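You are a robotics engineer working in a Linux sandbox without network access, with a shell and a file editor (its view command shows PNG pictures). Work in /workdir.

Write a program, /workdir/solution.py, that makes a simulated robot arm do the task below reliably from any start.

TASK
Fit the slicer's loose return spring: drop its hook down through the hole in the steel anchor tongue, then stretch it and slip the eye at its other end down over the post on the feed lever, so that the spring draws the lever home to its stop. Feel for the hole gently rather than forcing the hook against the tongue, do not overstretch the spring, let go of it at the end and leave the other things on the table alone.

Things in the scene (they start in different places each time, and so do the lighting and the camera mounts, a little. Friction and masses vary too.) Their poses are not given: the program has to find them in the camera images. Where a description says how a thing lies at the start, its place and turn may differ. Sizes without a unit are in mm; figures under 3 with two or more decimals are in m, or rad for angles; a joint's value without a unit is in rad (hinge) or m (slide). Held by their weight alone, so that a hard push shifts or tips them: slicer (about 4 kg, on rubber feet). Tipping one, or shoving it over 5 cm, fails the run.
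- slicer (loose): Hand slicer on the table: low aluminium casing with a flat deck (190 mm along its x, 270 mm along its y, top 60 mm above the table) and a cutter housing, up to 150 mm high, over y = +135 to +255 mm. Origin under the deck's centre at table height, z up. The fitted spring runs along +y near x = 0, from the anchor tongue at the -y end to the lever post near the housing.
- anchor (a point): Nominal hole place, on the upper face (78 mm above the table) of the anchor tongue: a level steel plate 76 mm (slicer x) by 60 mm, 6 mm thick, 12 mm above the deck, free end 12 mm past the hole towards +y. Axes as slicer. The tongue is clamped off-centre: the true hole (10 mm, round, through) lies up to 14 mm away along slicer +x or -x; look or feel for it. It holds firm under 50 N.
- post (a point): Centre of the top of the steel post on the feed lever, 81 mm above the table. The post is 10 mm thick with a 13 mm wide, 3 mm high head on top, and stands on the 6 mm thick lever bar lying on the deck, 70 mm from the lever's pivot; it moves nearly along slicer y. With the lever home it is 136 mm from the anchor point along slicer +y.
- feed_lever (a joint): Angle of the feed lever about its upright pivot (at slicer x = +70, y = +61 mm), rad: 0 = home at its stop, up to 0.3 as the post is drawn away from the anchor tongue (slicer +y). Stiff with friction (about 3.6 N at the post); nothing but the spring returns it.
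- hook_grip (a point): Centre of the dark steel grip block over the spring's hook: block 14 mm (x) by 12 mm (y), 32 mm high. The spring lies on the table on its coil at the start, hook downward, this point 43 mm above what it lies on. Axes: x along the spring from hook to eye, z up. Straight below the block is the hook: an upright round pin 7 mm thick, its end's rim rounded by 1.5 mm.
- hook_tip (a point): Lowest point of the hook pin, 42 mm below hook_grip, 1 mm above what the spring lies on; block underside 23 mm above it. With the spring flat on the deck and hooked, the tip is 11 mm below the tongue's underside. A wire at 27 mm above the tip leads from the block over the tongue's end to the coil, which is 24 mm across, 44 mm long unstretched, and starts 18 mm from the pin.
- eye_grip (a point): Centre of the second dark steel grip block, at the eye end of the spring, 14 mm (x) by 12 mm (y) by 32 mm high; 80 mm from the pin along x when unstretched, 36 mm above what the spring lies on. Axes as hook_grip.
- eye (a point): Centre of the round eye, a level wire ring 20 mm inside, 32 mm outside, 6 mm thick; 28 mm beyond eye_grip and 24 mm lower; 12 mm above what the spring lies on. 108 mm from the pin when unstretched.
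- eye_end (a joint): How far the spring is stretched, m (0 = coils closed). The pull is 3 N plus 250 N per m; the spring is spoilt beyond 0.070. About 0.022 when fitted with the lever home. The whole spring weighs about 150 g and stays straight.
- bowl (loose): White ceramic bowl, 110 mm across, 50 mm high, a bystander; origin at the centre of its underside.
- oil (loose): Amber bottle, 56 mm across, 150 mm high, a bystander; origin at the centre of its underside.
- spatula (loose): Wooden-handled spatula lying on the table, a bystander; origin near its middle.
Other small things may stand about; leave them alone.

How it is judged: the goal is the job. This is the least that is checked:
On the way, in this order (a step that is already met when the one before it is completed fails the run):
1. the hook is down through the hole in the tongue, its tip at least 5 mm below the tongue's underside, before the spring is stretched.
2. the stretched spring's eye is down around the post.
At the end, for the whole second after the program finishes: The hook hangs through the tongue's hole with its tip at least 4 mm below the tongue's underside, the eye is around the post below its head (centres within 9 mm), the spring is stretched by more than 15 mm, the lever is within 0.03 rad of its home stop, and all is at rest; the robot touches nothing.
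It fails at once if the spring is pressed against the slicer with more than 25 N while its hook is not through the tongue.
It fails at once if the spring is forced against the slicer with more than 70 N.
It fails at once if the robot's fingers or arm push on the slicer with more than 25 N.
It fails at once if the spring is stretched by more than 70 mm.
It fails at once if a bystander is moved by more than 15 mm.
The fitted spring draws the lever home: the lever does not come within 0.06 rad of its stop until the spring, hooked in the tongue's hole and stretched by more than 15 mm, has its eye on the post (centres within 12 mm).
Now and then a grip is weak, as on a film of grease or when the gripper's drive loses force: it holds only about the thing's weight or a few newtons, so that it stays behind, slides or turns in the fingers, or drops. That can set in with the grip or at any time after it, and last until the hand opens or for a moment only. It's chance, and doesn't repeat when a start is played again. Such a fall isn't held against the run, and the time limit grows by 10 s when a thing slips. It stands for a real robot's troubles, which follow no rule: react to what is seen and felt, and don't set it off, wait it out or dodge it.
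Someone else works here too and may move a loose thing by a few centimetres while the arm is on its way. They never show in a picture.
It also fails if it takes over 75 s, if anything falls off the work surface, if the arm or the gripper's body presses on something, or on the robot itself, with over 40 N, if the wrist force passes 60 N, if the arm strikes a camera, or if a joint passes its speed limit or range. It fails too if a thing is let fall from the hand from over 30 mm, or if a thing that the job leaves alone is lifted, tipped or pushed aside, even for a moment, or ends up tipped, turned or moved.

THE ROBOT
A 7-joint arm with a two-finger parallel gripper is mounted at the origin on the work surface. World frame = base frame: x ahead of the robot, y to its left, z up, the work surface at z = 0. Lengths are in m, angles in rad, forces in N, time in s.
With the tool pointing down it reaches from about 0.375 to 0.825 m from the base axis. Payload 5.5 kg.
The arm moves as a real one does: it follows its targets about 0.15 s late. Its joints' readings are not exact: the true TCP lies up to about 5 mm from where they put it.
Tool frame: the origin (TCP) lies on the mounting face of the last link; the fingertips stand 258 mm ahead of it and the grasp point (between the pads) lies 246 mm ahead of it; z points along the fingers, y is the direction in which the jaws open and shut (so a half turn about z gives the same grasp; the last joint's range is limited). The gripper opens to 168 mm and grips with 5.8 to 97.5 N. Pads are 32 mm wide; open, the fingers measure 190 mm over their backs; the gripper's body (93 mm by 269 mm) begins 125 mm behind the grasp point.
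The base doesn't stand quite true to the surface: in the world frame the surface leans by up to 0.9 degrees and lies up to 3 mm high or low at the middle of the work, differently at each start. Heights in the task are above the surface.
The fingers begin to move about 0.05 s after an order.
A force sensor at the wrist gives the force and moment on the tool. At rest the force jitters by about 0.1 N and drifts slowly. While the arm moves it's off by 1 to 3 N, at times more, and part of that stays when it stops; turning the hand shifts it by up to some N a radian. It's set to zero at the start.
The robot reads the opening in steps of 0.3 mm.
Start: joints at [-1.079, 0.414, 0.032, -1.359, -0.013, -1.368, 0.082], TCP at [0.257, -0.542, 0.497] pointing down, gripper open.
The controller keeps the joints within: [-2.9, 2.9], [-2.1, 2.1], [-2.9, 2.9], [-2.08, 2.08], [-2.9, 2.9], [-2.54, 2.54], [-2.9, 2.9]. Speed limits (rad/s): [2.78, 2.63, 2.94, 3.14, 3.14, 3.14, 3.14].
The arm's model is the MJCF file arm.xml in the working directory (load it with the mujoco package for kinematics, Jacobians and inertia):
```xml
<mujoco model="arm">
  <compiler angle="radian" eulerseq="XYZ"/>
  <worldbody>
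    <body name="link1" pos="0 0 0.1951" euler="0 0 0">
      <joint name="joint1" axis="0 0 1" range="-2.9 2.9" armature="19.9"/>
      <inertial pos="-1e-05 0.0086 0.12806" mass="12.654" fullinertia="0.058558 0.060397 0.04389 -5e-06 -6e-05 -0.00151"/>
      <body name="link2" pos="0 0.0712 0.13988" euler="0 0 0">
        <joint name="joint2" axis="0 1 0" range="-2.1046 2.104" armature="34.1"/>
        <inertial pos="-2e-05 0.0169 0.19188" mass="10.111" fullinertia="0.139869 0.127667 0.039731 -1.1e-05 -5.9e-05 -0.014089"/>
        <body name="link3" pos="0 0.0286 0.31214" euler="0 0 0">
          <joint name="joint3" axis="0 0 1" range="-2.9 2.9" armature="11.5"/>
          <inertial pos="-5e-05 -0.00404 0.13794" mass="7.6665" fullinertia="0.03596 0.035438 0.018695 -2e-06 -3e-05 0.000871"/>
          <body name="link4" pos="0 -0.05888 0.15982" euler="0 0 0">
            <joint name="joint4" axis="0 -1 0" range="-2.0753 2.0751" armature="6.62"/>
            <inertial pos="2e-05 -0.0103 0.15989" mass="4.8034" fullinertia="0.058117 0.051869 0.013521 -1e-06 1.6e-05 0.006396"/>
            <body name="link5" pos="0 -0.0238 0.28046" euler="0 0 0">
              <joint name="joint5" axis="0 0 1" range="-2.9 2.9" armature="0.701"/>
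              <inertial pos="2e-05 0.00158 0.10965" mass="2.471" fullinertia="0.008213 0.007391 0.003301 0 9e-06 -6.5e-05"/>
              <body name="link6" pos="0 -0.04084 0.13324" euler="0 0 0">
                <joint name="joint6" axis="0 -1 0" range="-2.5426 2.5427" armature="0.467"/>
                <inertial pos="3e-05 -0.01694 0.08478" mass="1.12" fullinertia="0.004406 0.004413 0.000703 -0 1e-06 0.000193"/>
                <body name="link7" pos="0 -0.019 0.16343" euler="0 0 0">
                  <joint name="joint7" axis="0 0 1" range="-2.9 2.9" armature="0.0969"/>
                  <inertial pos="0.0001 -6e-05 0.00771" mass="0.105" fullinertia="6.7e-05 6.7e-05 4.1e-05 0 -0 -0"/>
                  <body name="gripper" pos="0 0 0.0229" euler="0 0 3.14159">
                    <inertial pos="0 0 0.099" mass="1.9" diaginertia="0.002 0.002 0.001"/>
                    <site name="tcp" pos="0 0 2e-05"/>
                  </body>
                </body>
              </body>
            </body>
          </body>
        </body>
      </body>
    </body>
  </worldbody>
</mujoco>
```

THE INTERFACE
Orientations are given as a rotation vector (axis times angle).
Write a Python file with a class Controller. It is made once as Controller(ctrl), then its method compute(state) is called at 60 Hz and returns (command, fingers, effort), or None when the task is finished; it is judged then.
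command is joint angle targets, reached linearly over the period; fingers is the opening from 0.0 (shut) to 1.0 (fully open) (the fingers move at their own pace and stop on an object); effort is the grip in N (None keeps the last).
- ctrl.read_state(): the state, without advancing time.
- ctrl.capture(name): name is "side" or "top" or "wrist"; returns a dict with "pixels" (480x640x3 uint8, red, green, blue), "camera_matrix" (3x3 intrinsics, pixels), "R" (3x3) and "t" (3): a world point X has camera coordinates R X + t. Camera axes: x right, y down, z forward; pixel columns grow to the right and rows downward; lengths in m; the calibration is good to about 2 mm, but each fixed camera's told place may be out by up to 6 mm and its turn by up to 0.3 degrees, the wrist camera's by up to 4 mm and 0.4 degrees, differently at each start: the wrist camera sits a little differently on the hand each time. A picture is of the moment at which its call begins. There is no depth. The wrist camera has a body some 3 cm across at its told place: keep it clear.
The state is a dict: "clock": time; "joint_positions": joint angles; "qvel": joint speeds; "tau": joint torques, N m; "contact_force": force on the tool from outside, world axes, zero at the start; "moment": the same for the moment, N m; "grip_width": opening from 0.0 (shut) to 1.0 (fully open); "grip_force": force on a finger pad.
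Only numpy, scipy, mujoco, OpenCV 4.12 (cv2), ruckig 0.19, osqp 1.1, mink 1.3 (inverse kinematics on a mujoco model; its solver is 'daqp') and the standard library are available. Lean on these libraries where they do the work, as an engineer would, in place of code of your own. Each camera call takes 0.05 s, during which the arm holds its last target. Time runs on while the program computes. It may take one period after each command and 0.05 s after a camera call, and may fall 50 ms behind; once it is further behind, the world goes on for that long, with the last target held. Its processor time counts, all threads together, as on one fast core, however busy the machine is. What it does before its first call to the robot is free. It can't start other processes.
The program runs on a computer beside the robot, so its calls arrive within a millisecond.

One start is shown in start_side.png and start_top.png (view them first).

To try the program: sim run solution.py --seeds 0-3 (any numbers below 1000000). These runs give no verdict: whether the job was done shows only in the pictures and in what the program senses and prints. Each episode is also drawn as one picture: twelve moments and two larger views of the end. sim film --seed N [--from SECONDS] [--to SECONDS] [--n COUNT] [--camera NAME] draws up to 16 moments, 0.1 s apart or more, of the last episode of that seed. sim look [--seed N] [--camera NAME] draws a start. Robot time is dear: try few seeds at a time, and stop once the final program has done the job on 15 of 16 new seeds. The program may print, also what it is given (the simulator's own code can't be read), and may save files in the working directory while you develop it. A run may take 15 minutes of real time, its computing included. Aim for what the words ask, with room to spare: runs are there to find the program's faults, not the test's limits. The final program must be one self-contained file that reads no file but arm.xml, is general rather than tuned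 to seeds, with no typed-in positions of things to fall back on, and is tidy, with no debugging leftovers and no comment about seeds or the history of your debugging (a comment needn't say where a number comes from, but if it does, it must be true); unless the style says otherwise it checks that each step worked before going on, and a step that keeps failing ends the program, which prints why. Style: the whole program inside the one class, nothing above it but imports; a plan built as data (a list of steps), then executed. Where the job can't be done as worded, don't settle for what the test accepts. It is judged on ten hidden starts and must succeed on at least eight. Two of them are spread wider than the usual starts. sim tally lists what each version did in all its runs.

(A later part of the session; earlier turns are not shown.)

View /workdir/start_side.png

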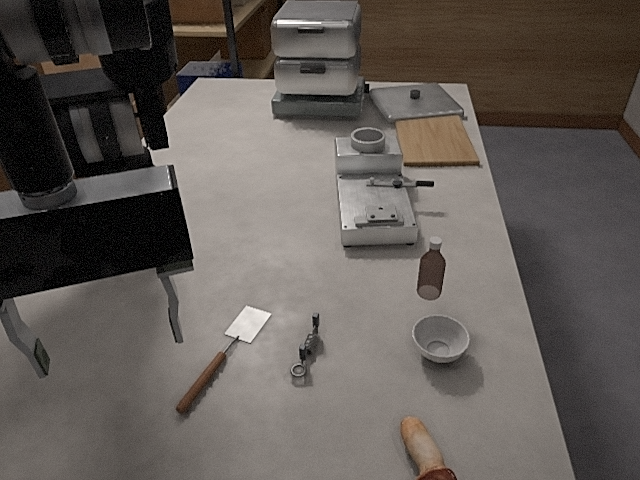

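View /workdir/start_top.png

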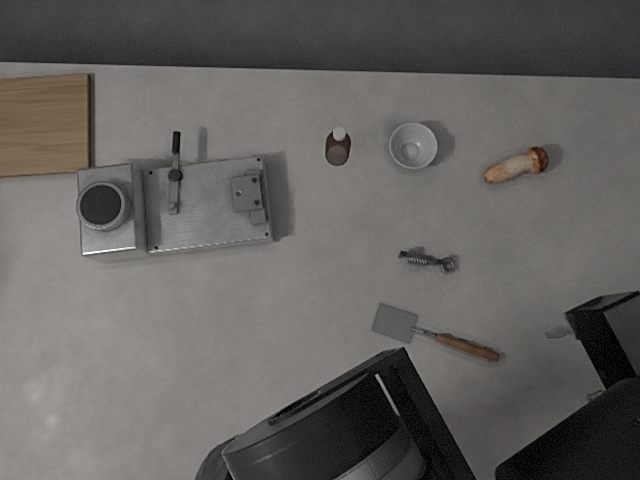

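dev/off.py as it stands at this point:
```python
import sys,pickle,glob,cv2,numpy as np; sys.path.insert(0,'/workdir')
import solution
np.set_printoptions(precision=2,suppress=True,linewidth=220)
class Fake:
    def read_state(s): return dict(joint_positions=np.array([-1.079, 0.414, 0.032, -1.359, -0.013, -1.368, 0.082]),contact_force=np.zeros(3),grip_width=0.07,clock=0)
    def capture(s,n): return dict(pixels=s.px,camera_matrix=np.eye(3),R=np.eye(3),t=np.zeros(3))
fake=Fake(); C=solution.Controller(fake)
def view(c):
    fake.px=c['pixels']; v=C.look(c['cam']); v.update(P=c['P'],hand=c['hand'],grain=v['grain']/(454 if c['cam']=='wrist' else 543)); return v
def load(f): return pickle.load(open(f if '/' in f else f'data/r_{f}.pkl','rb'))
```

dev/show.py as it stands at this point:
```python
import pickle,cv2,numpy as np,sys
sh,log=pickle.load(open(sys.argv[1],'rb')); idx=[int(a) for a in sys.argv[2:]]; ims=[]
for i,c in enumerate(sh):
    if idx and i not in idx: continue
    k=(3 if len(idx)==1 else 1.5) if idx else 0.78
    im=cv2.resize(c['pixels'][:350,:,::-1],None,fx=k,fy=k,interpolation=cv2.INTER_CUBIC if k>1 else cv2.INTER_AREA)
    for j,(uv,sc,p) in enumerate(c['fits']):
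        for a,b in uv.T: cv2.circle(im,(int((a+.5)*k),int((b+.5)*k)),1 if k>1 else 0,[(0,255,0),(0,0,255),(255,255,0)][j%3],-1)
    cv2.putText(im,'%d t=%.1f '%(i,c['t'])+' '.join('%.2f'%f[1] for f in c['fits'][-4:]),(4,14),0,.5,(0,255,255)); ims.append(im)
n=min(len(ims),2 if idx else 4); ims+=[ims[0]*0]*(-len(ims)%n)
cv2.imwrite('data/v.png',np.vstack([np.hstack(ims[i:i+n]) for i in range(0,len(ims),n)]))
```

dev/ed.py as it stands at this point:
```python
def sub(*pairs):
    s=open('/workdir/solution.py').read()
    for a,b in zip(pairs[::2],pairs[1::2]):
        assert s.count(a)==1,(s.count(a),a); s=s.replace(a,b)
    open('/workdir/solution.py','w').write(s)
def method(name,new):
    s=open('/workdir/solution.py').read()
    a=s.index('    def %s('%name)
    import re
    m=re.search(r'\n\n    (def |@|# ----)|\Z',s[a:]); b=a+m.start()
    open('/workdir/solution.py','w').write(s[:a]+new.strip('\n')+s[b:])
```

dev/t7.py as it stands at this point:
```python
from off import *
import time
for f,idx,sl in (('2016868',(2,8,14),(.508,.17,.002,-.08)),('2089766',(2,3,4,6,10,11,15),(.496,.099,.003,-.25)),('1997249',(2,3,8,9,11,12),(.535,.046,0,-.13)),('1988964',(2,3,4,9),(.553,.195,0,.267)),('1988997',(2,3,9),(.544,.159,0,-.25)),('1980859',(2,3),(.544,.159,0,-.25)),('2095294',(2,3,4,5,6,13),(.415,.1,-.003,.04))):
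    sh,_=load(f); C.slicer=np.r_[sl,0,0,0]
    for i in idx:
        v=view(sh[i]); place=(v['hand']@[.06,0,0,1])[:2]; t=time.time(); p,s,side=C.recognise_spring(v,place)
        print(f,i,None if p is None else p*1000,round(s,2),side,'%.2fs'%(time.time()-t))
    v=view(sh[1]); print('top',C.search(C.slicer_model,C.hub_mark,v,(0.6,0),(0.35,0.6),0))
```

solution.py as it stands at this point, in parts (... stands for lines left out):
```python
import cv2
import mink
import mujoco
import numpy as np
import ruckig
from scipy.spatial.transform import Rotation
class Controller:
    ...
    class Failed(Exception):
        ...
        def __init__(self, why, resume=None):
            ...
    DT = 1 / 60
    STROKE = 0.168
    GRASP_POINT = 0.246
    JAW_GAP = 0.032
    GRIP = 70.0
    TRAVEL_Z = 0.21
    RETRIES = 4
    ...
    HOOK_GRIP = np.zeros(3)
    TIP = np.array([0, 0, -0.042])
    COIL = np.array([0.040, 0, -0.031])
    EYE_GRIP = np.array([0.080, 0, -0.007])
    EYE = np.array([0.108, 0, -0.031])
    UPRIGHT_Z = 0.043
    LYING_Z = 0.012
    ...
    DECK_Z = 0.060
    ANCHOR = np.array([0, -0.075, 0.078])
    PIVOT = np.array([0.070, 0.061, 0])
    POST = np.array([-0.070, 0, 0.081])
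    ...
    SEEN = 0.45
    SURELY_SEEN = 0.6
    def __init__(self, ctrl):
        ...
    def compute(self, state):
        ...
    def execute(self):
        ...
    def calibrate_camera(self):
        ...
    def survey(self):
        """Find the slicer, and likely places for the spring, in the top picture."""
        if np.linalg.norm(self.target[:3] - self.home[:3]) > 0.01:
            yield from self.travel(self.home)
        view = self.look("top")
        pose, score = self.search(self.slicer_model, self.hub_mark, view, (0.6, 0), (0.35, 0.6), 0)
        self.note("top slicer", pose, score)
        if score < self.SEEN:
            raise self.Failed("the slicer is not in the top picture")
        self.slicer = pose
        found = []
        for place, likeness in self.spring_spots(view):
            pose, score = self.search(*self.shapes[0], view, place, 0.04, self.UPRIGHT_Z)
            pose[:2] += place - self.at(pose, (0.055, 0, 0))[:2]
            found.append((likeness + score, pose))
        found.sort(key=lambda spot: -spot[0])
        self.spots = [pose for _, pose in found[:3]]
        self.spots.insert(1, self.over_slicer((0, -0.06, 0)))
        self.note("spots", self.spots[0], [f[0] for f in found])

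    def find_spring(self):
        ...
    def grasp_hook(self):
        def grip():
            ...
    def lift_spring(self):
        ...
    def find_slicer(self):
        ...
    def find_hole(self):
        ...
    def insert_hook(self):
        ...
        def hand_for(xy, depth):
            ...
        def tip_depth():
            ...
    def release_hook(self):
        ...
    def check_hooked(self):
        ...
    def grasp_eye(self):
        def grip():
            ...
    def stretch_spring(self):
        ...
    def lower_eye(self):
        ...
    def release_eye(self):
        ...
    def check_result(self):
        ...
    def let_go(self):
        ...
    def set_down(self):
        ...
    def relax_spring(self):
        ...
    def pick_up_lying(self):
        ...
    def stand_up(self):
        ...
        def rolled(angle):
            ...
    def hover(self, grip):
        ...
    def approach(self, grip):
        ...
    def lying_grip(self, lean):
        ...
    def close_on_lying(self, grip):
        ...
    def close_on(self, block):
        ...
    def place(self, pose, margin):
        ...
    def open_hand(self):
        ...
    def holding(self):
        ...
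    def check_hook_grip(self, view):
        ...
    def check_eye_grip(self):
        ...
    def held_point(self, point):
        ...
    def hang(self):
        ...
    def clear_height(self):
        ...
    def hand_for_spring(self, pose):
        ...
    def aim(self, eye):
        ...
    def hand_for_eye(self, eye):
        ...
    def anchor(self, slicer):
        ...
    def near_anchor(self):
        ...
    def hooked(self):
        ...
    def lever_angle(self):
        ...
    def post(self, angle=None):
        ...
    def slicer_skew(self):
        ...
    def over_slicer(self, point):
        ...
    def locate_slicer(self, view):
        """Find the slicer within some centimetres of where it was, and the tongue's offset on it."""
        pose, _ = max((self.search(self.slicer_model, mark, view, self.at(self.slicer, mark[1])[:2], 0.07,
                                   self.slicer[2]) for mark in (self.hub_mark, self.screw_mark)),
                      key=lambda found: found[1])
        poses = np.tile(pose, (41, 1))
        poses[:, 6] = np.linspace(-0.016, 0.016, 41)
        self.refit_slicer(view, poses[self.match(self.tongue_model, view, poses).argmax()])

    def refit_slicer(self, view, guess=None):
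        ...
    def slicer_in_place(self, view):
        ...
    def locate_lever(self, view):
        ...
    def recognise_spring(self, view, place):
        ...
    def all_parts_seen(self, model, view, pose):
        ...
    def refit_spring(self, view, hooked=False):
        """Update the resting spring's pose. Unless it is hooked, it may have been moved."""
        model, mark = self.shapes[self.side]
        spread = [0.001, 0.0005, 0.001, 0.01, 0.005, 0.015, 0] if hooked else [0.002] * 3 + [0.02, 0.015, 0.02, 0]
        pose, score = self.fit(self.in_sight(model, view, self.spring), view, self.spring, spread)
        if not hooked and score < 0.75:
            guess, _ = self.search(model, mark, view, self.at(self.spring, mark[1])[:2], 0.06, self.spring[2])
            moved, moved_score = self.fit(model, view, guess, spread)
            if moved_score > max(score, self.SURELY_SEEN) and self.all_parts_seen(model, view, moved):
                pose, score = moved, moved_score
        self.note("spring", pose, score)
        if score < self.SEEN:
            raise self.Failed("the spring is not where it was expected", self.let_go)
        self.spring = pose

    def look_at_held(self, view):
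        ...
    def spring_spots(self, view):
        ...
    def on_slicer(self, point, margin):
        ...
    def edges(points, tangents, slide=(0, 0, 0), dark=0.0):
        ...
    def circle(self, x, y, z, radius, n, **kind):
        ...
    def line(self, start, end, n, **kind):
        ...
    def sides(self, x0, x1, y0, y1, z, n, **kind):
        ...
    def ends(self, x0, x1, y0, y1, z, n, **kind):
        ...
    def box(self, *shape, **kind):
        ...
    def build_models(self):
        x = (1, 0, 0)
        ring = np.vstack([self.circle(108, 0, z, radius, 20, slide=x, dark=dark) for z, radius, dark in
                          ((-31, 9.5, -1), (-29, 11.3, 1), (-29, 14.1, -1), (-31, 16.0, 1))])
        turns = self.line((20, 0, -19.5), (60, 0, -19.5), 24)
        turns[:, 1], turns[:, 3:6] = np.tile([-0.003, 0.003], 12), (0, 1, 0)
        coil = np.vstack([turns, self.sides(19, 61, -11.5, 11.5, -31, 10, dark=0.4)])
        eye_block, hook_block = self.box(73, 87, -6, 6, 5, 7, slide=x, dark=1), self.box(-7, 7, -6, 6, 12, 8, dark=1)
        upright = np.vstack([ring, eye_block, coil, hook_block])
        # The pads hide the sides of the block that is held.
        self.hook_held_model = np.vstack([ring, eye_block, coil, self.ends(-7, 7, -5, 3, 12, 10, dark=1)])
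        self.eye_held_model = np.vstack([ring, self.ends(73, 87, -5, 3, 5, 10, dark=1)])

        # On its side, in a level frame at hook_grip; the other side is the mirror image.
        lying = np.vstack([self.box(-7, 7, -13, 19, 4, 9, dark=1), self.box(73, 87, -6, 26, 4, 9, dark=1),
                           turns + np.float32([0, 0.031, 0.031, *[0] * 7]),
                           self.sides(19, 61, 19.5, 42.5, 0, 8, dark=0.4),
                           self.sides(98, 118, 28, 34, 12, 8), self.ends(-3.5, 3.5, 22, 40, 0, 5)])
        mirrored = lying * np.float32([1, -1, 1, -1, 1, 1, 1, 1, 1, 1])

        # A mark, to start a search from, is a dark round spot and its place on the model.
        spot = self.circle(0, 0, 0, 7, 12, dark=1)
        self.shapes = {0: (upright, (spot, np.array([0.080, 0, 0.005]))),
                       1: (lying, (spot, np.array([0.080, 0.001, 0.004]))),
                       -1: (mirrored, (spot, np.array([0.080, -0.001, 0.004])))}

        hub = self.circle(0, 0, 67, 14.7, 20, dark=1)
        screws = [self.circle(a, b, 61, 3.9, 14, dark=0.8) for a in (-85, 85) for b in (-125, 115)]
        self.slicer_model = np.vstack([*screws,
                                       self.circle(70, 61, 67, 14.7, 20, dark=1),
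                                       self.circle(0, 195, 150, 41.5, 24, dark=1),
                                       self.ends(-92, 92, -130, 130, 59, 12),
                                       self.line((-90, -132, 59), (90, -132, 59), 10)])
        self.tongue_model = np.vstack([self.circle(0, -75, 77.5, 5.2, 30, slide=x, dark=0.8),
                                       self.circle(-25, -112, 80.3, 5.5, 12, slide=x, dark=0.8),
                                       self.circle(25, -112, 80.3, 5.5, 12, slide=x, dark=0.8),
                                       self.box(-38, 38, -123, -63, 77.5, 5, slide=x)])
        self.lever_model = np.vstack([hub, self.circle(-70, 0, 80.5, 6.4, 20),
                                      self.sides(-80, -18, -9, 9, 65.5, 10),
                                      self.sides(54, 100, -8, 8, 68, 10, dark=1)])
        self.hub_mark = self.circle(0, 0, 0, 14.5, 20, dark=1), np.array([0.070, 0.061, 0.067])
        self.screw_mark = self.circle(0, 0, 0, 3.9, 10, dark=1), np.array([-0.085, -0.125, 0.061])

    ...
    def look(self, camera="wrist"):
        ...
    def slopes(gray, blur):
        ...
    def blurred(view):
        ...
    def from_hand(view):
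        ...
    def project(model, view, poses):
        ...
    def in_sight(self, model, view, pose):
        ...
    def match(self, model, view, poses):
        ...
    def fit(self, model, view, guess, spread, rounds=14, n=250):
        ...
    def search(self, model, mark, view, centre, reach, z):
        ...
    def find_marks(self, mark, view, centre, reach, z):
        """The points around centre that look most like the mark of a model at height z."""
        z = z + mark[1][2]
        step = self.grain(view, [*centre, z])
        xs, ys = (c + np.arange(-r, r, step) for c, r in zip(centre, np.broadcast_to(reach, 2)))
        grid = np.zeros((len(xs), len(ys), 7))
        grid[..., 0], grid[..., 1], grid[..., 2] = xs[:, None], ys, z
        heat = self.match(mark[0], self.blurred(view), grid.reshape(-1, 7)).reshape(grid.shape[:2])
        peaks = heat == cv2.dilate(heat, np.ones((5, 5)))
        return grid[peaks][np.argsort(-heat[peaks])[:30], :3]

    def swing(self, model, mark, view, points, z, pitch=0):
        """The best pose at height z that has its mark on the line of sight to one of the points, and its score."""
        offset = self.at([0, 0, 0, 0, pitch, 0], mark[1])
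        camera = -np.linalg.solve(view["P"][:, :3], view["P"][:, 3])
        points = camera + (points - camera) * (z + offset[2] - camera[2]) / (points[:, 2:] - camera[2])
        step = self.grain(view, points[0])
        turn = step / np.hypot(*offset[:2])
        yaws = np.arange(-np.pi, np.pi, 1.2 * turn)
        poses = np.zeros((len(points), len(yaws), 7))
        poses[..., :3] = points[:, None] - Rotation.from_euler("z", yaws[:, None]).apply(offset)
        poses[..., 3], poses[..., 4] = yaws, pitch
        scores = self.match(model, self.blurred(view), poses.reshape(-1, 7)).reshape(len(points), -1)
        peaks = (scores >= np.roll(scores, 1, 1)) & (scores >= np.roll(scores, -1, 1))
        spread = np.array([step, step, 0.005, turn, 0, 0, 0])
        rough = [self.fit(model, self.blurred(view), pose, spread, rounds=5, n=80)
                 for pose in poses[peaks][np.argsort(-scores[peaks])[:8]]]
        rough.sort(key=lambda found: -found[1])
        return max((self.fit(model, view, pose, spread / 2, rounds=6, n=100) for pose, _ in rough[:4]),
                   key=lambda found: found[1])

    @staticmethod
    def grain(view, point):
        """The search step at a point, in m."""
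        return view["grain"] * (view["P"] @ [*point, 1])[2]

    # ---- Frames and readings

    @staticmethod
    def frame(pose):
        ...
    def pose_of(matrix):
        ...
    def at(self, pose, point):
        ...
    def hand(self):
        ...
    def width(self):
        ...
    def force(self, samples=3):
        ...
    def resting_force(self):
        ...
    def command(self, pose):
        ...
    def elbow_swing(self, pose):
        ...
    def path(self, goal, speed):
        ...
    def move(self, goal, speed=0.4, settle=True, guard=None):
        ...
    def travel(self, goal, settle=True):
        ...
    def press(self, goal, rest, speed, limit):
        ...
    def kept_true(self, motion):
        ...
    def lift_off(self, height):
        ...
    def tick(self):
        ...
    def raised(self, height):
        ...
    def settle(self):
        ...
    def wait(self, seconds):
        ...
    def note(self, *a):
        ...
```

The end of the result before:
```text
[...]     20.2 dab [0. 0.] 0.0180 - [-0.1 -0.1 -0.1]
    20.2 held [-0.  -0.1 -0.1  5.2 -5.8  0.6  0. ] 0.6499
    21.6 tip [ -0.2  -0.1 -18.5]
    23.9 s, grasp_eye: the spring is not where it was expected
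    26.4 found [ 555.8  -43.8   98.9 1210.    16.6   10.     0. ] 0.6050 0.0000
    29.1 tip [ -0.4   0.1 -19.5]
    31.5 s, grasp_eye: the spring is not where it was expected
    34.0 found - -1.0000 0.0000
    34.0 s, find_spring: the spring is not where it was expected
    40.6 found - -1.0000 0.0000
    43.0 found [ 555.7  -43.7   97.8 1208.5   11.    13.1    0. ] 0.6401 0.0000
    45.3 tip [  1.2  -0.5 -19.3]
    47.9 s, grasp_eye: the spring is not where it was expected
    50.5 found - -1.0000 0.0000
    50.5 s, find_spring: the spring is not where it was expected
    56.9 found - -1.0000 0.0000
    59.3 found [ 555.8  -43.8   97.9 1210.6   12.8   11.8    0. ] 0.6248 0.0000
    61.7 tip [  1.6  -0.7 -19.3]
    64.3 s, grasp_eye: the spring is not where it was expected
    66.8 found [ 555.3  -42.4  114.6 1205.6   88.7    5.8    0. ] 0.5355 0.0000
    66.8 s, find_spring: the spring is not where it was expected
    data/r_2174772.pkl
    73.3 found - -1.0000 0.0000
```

```bash
cd /workdir; python - <<'E'
import sys; sys.path.insert(0,'dev')
from off import *
for f in ('2174772','2177328'):
    sh,_=load(f); print([(i,round(c['t'],1)) for i,c in enumerate(sh)])
E
python dev/show.py data/r_2174772.pkl 10 11 12 13 17 19; cp data/v.png data/w.png; sim film --seed 10 --from 27 --to 36 --n 8 --camera wrist
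```

View /workdir/data/w.png

```text
[(0, 0.0), (1, 0.1), (2, 2.9), (3, 4.7), (4, 6.3), (5, 8.6), (6, 11.9), (7, 13.3), (8, 14.8), (9, 20.2), (10, 21.6), (11, 22.8), (12, 23.9), (13, 26.4), (14, 29.1), (15, 30.4), (16, 31.5), (17, 34.0), (18, 37.4), (19, 40.6), (20, 43.0), (21, 45.3), (22, 46.8), (23, 47.9), (24, 50.5), (25, 53.7), (26, 56.9), (27, 59.3), (28, 61.7), (29, 63.1), (30, 64.3), (31, 66.8), (32, 70.2)]
[(0, 0.0), (1, 0.1), (2, 3.1), (3, 4.8), (4, 5.9), (5, 8.0), (6, 10.6), (7, 13.9), (8, 15.1), (9, 20.3), (10, 24.6), (11, 38.4), (12, 41.8), (13, 44.1), (14, 46.6), (15, 50.0), (16, 53.3), (17, 56.6), (18, 59.1), (19, 61.7), (20, 62.8), (21, 65.2), (22, 67.4), (23, 68.9), (24, 70.1), (25, 75.5), (26, 77.3), (27, 78.2), (28, 79.4), (29, 83.3), (30, 85.1), (31, 88.4)]
picture: /workdir/pics/part_3_10.png
```

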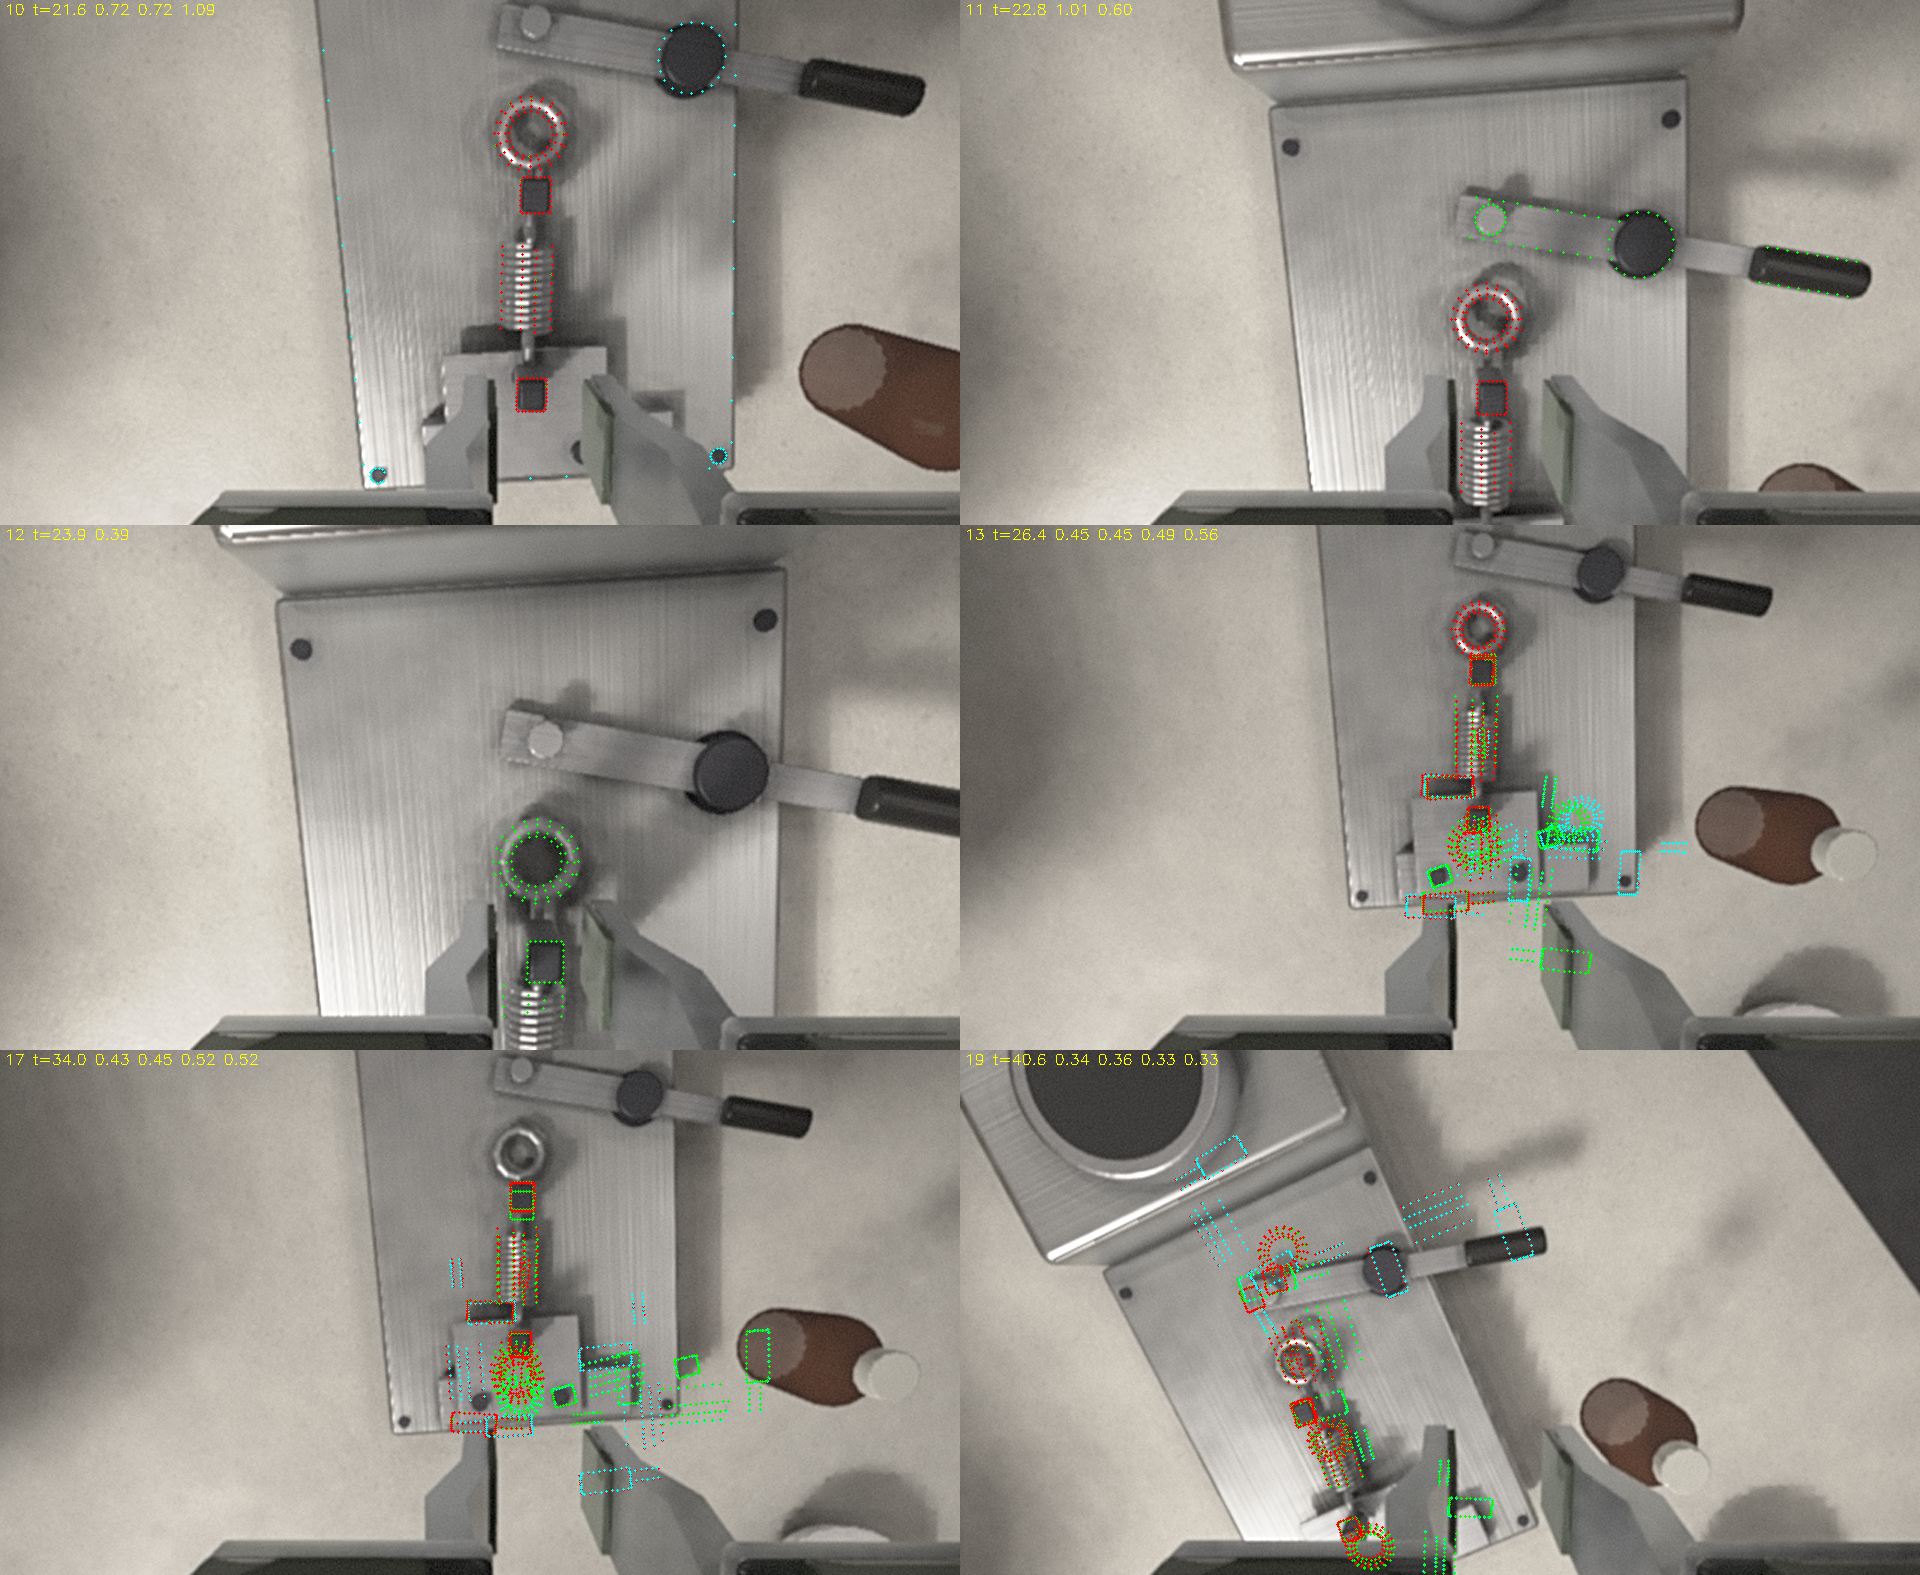

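```bash
cd /workdir; cat > dev/t10.py <<'E'
from off import *
import time
def parts(model,v,p):
    k=np.digitize(model[:,0],[.012,.066,.089]); return np.array([C.match(model[k==i],v,p[None])[0] for i in range(4)])
S=[('2174772',(13,17,19,20,24,26,27,31),(.588,.021,0,-.3),(.5558,-.0438,.100,1.21)),('2177328',(12,13,17,18),(.545,.106,.002,-.2),(.5774,.115,.102,3.124)),('2154355',(9,),(.4975,.1837,0,.17),(.4648,.1423,.101,1.92))]
for f,idx,sl,tp in S:
    sh,_=load(f); C.slicer=np.r_[sl,0,0,0]
    for i in idx:
        v=view(sh[i]); m,mk=C.shapes[0]; p,s=max((C.fit(m,v,np.r_[tp,0,0,0],[.002,.002,.003,.02,.02,.02,0]) for _ in range(3)),key=lambda a:a[1])
        place=(v['hand']@[.06,0,0,1])[:2]; pts=C.find_marks(mk,v,place,.22,.043)
        uv=lambda X:(lambda h:h[...,:2]/h[...,2:])(np.c_[X,np.ones(len(X))]@v['P'].T)
        d=np.linalg.norm(uv(pts)-uv([C.at(p,mk[1])]),axis=1); d2=np.linalg.norm(uv(pts)-uv([C.at(p,(0,0,.012))]),axis=1)
        r=C.recognise_spring(v,place)
        print(f,i,'true %.2f'%s,parts(m,v,p),'blur %.2f'%C.match(m,C.blurred(v),p[None])[0],'mark rank',d.argmin(),'%.1f'%d.min(),'hook',d2.argmin(),'%.1f'%d2.min(),'| rec %.2f'%r[1],None if r[0] is None else r[0][:4]-p[:4],
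         [round(float(C.match(C.circle(108,0,z,rr,40,dark=dk),v,p[None])[0]),2) for z,rr,dk in ((-31,9.5,-1),(-29,11.3,1),(-29,14.1,-1),(-31,16,1))])
E
python dev/t10.py
```

```text
2174772 13 true 0.60 [1.25 0.29 1.16 0.32] blur 0.46 mark rank 13 0.4 hook 3 1.4 | rec 0.61 [ 0.  0. -0. -0.] [-0.58, 1.18, 1.13, -0.44]
2174772 17 true 0.61 [1.25 0.25 1.18 0.35] blur 0.47 mark rank 14 2.8 hook 3 1.6 | rec -1.00 None [-0.56, 1.2, 1.16, -0.4]
2174772 19 true 0.55 [0.23 0.5  1.26 0.46] blur 0.39 mark rank 2 1.9 hook 27 5.2 | rec -1.00 None [-0.34, 1.3, 1.11, -0.22]
2174772 20 true 0.64 [1.28 0.34 1.18 0.36] blur 0.49 mark rank 10 0.5 hook 2 1.7 | rec 0.64 [ 0. -0. -0. -0.] [-0.55, 1.2, 1.15, -0.35]
2174772 24 true 0.59 [1.25 0.24 1.16 0.33] blur 0.45 mark rank 14 1.8 hook 3 1.5 | rec 0.52 [-0.    0.    0.02 -0.01] [-0.58, 1.21, 1.14, -0.44]
2174772 26 true 0.56 [0.27 0.48 1.24 0.47] blur 0.41 mark rank 2 1.7 hook 22 5.0 | rec -1.00 None [-0.35, 1.32, 1.14, -0.21]
2174772 27 true 0.63 [1.28 0.31 1.19 0.34] blur 0.48 mark rank 9 0.6 hook 2 1.9 | rec 0.62 [ 0. -0. -0. -0.] [-0.58, 1.21, 1.14, -0.42]
2174772 31 true 0.60 [1.26 0.25 1.17 0.32] blur 0.46 mark rank 14 0.5 hook 3 1.7 | rec -1.00 None [-0.58, 1.2, 1.14, -0.48]
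2177328 12 true 0.51 [1.03 0.4  0.61 0.33] blur 0.40 mark rank 2 12.6 hook 3 3.9 | rec -1.00 None [0.2, 0.41, 0.82, -0.1]
2177328 13 true 0.78 [1.3  0.36 1.05 0.7 ] blur 0.65 mark rank 4 1.1 hook 1 2.1 | rec 0.78 [ 0. -0. -0. -0.] [-0.12, 1.39, 1.04, 0.48]
2177328 17 true 0.50 [1.04 0.36 0.74 0.27] blur 0.40 mark rank 1 13.1 hook 4 3.0 | rec -1.00 None [0.34, 0.19, 0.42, 0.15]
2177328 18 true 0.77 [1.28 0.34 1.08 0.7 ] blur 0.64 mark rank 3 3.1 hook 1 2.1 | rec 0.78 [ 0.  0. -0.  0.] [-0.11, 1.4, 1.03, 0.47]
2154355 9 true 0.04 [0.09 0.01 0.12 0.01] blur 0.01 mark rank 26 138.3 hook 2 50.9 | rec -1.00 None [-0.0, 0.03, -0.01, -0.0]
```

```bash
cd /workdir; python - <<'E'
import sys; sys.path.insert(0,'dev')
from ed import *
sub("""        ring = np.vstack([self.circle(108, 0, z, radius, 20, slide=x, dark=dark) for z, radius, dark in
                          ((-31, 9.5, -1), (-29, 11.3, 1), (-29, 14.1, -1), (-31, 16.0, 1))])
""","""        # The eye's wire shines along its top; its rims are darker than the ground except in shadow.
        ring = np.vstack([self.circle(108, 0, z, radius, n, slide=x, dark=dark) for z, radius, n, dark in
                          ((-29, 11.3, 26, 1), (-29, 14.1, 26, -1), (-31, 9.5, 14, -0.25), (-31, 16, 14, 0.25))])
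""","-11.5, 11.5, -31, 10, dark=0.4)","-11.5, 11.5, -31, 8, dark=0.2)","19.5, 42.5, 0, 8, dark=0.4","19.5, 42.5, 0, 8, dark=0.2",
"""        # A mark, to start a search from, is a dark round spot and its place on the model.""",
"""        # A mark, to start a search from, is a dark round spot and its places on the model.""",
"np.array([0.080, 0, 0.005])","[(0.080, 0, 0.005), (0, 0, 0.012)]","np.array([0.080, 0.001, 0.004])","[(0.080, 0.001, 0.004), (0, -0.006, 0.004)]",
"np.array([0.080, -0.001, 0.004])","[(0.080, -0.001, 0.004), (0, 0.006, 0.004)]",
"np.array([0.070, 0.061, 0.067])","[(0.070, 0.061, 0.067)]","np.array([-0.085, -0.125, 0.061])","[(-0.085, -0.125, 0.061), (0.085, -0.125, 0.061)]",
"z = z + mark[1][2]","z = z + mark[1][0][2]","self.at(self.slicer, mark[1])[:2], 0.07,\n","self.at(self.slicer, np.mean(mark[1], 0))[:2], reach,\n",
"self.slicer[2]) for mark in (self.hub_mark, self.screw_mark)),","self.slicer[2]) for mark, reach in ((self.hub_mark, 0.07), (self.screw_mark, 0.14))),",
"self.at(self.spring, mark[1])[:2], 0.06,","self.at(self.spring, (0.04, 0, 0))[:2], 0.09,",
"view, place, 0.04, self.UPRIGHT_Z","view, place, 0.06, self.UPRIGHT_Z")
method('swing','''
    def swing(self, model, mark, view, points, z, pitch=0):
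        """The best pose at height z that has a mark on the line of sight to one of the points, and its score."""
        camera = -np.linalg.solve(view["P"][:, :3], view["P"][:, 3])
        step = self.grain(view, points[0])
        turn = step / np.hypot(*mark[1][0][:2])
        yaws = np.arange(-np.pi, np.pi, 1.2 * turn)
        spread = np.array([step, step, 0.005, turn, 0, 0, 0])
        rough = []
        for offset in mark[1]:
            offset = self.at([0, 0, 0, 0, pitch, 0], offset)
            marks = camera + (points - camera) * (z + offset[2] - camera[2]) / (points[:, 2:] - camera[2])
            poses = np.zeros((len(marks), len(yaws), 7))
            poses[..., :3] = marks[:, None] - Rotation.from_euler("z", yaws[:, None]).apply(offset)
            poses[..., 3], poses[..., 4] = yaws, pitch
            scores = self.match(model, self.blurred(view), poses.reshape(-1, 7)).reshape(len(marks), -1)
            peaks = (scores >= np.roll(scores, 1, 1)) & (scores >= np.roll(scores, -1, 1))
            rough += [self.fit(model, self.blurred(view), pose, spread, rounds=5, n=80)
                      for pose in poses[peaks][np.argsort(-scores[peaks])[:5]]]
        rough.sort(key=lambda found: -found[1])
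        return max((self.fit(model, view, pose, spread / 2, rounds=6, n=100) for pose, _ in rough[:5]),
                   key=lambda found: found[1])
''')
E
sed -i 's/uv(\[C.at(p,mk\[1\])\])/uv([C.at(p,mk[1][0])])/; s/,(.2154355.,(9,).*\]$/]/' dev/t10.py; python dev/t10.py | cut -c1-130; python dev/t7.py | cut -c1-100; python dev/show.py data/r_2177328.pkl 12 17 6 10
```

View /workdir/data/v.png

```text
2174772 13 true 0.84 [1.23 0.35 1.16 0.82] blur 0.80 mark rank 13 0.2 hook 3 1.7 | rec 0.84 [ 0. -0. -0.  0.] [-0.58, 1.21, 1.13, 
2174772 17 true 0.85 [1.24 0.34 1.18 0.83] blur 0.80 mark rank 14 2.8 hook 3 1.8 | rec 0.85 [ 0.  0. -0. -0.] [-0.57, 1.21, 1.16, 
2174772 19 true 0.76 [0.24 0.59 1.26 0.87] blur 0.68 mark rank 2 1.8 hook 27 5.1 | rec -1.00 None [-0.34, 1.28, 1.11, -0.25]
2174772 20 true 0.87 [1.28 0.41 1.18 0.83] blur 0.82 mark rank 10 0.4 hook 2 1.7 | rec 0.87 [-0.  0. -0. -0.] [-0.56, 1.2, 1.15, -
2174772 24 true 0.83 [1.26 0.28 1.16 0.83] blur 0.78 mark rank 14 1.8 hook 3 1.6 | rec 0.83 [ 0.  0. -0.  0.] [-0.58, 1.22, 1.13, 
2174772 26 true 0.75 [0.29 0.57 1.24 0.86] blur 0.68 mark rank 2 1.7 hook 22 4.8 | rec -1.00 None [-0.34, 1.31, 1.12, -0.23]
2174772 27 true 0.87 [1.27 0.41 1.19 0.83] blur 0.82 mark rank 9 0.6 hook 2 1.9 | rec 0.87 [ 0. -0. -0.  0.] [-0.58, 1.21, 1.15, -
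2174772 31 true 0.85 [1.27 0.32 1.18 0.82] blur 0.80 mark rank 14 0.5 hook 3 2.0 | rec 0.85 [ 0. -0. -0.  0.] [-0.57, 1.21, 1.12, 
2177328 12 true 0.56 [1.01 0.36 0.63 0.46] blur 0.50 mark rank 2 12.2 hook 3 3.7 | rec -1.00 None [0.13, 0.37, 0.69, -0.1]
2177328 13 true 0.89 [1.3  0.42 1.05 0.89] blur 0.83 mark rank 4 1.2 hook 1 2.2 | rec 0.89 [ 0. -0. -0. -0.] [-0.11, 1.39, 1.04, 0
2177328 17 true 0.50 [1.04 0.38 0.75 0.25] blur 0.41 mark rank 1 13.1 hook 4 3.0 | rec 0.44 [ 0.01  0.    0.02 -6.27] [0.31, 0.17,
2177328 18 true 0.88 [1.28 0.41 1.07 0.89] blur 0.82 mark rank 3 3.2 hook 1 2.1 | rec 0.88 [ 0. -0. -0.  0.] [-0.1, 1.39, 1.03, 0.
2016868 2 [ 476.49 -231.32   38.29   86.46   13.38   10.15    0.  ] 0.89 0 0.37s
2016868 8 [ 480.12 -235.83   39.    531.45    6.75   22.41    0.  ] 0.91 0 0.40s
2016868 14 [ 491.87 -258.09   13.72  507.58   23.38   43.53    0.  ] 0.91 1 0.62s
top (array([ 0.51,  0.17,  0.  , -0.08,  0.  ,  0.  ,  0.  ]), 1.185991644859314)
2089766 2 [ 496.45 -194.34   40.57  905.43    9.51    5.      0.  ] 0.91 0 0.38s
2089766 3 [ 496.44 -194.31   44.24  904.8    16.05    5.45    0.  ] 0.98 0 0.59s
2089766 4 [ 496.68 -194.45   42.96  905.67    4.14    5.45    0.  ] 0.91 0 0.78s
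2089766 6 None -1 0 1.73s
2089766 10 [ 480.89   25.4   102.83 1297.93    8.35   16.08    0.  ] 0.95 0 0.43s
2089766 11 None -1 0 1.82s
2089766 15 None -1 0 1.58s
top (array([ 0.5 ,  0.1 , -0.  , -0.26,  0.  ,  0.  ,  0.  ]), 1.2929669618606567)
1997249 2 [ 511.98 -152.76   36.65 -649.87   16.03   10.08    0.  ] 0.85 0 0.34s
1997249 3 [ 510.51 -153.24   36.08 -644.44    6.07    5.58    0.  ] 0.92 0 0.42s
1997249 8 None -1 0 1.78s
1997249 9 None -1 0 1.72s
1997249 11 None -1 0 1.85s
1997249 12 None -1 0 1.77s
top (array([ 0.54,  0.04, -0.  , -0.14,  0.  ,  0.  ,  0.  ]), 1.2293530702590942)
1988964 2 [  555.04  -246.51    41.02 -1104.86    23.98   -12.84     0.  ] 0.88 0 0.39s
1988964 3 [  555.4   -246.15    39.9  -1105.42    17.53   -11.51     0.  ] 0.91 0 0.58s
1988964 4 [  555.61  -246.18    40.79 -1108.61    16.07    -7.79     0.  ] 0.89 0 0.75s
1988964 9 [ 567.77  120.06  100.91 1724.7     2.27   29.96    0.  ] 0.9 0 0.48s
top (array([ 0.55,  0.2 , -0.  ,  0.27,  0.  ,  0.  ,  0.  ]), 1.0498313903808594)
1988997 2 [ 402.74 -191.18   34.65 -599.31    6.17   10.93    0.  ] 0.91 0 0.44s
1988997 3 [ 419.88 -199.16   36.79 -604.26    0.94    8.49    0.  ] 0.94 0 0.60s
1988997 9 [ 528.47   84.12  101.93 1328.14  -13.94    8.09    0.  ] 0.84 0 0.45s
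top (array([ 0.55,  0.16,  0.01, -0.25,  0.  ,  0.  ,  0.  ]), 1.27061927318573)
1980859 2 [ 402.75 -191.11   35.74 -601.84    8.34   11.45    0.  ] 0.91 0 0.35s
1980859 3 [ 419.87 -199.26   36.69 -604.2     1.96    7.91    0.  ] 0.95 0 0.60s
top (array([ 0.55,  0.16,  0.01, -0.25,  0.  ,  0.  ,  0.  ]), 1.2700912952423096)
2095294 2 [ 349.   -210.76   33.63  387.78  -35.61   13.77    0.  ] 0.94 0 0.38s
2095294 3 [ 349.17 -211.46   33.15  391.82  -31.29    7.71    0.  ] 0.93 0 0.57s
2095294 4 [ 349.23 -211.5    34.99  389.08  -24.81    9.48    0.  ] 0.95 0 0.84s
2095294 5 [ 348.64 -211.74   34.24  392.32  -28.73    7.12    0.  ] 0.87 0 0.33s
2095294 6 [ 349.13 -212.02   34.96  392.84  -25.96    5.7     0.  ] 0.97 0 0.56s
2095294 13 [ 407.01   25.59   95.18 1546.13  -18.69   -5.63    0.  ] 0.95 0 0.47s
top (array([ 0.42,  0.1 , -0.  ,  0.05,  0.  ,  0.  ,  0.  ]), 1.3130391836166382)
```

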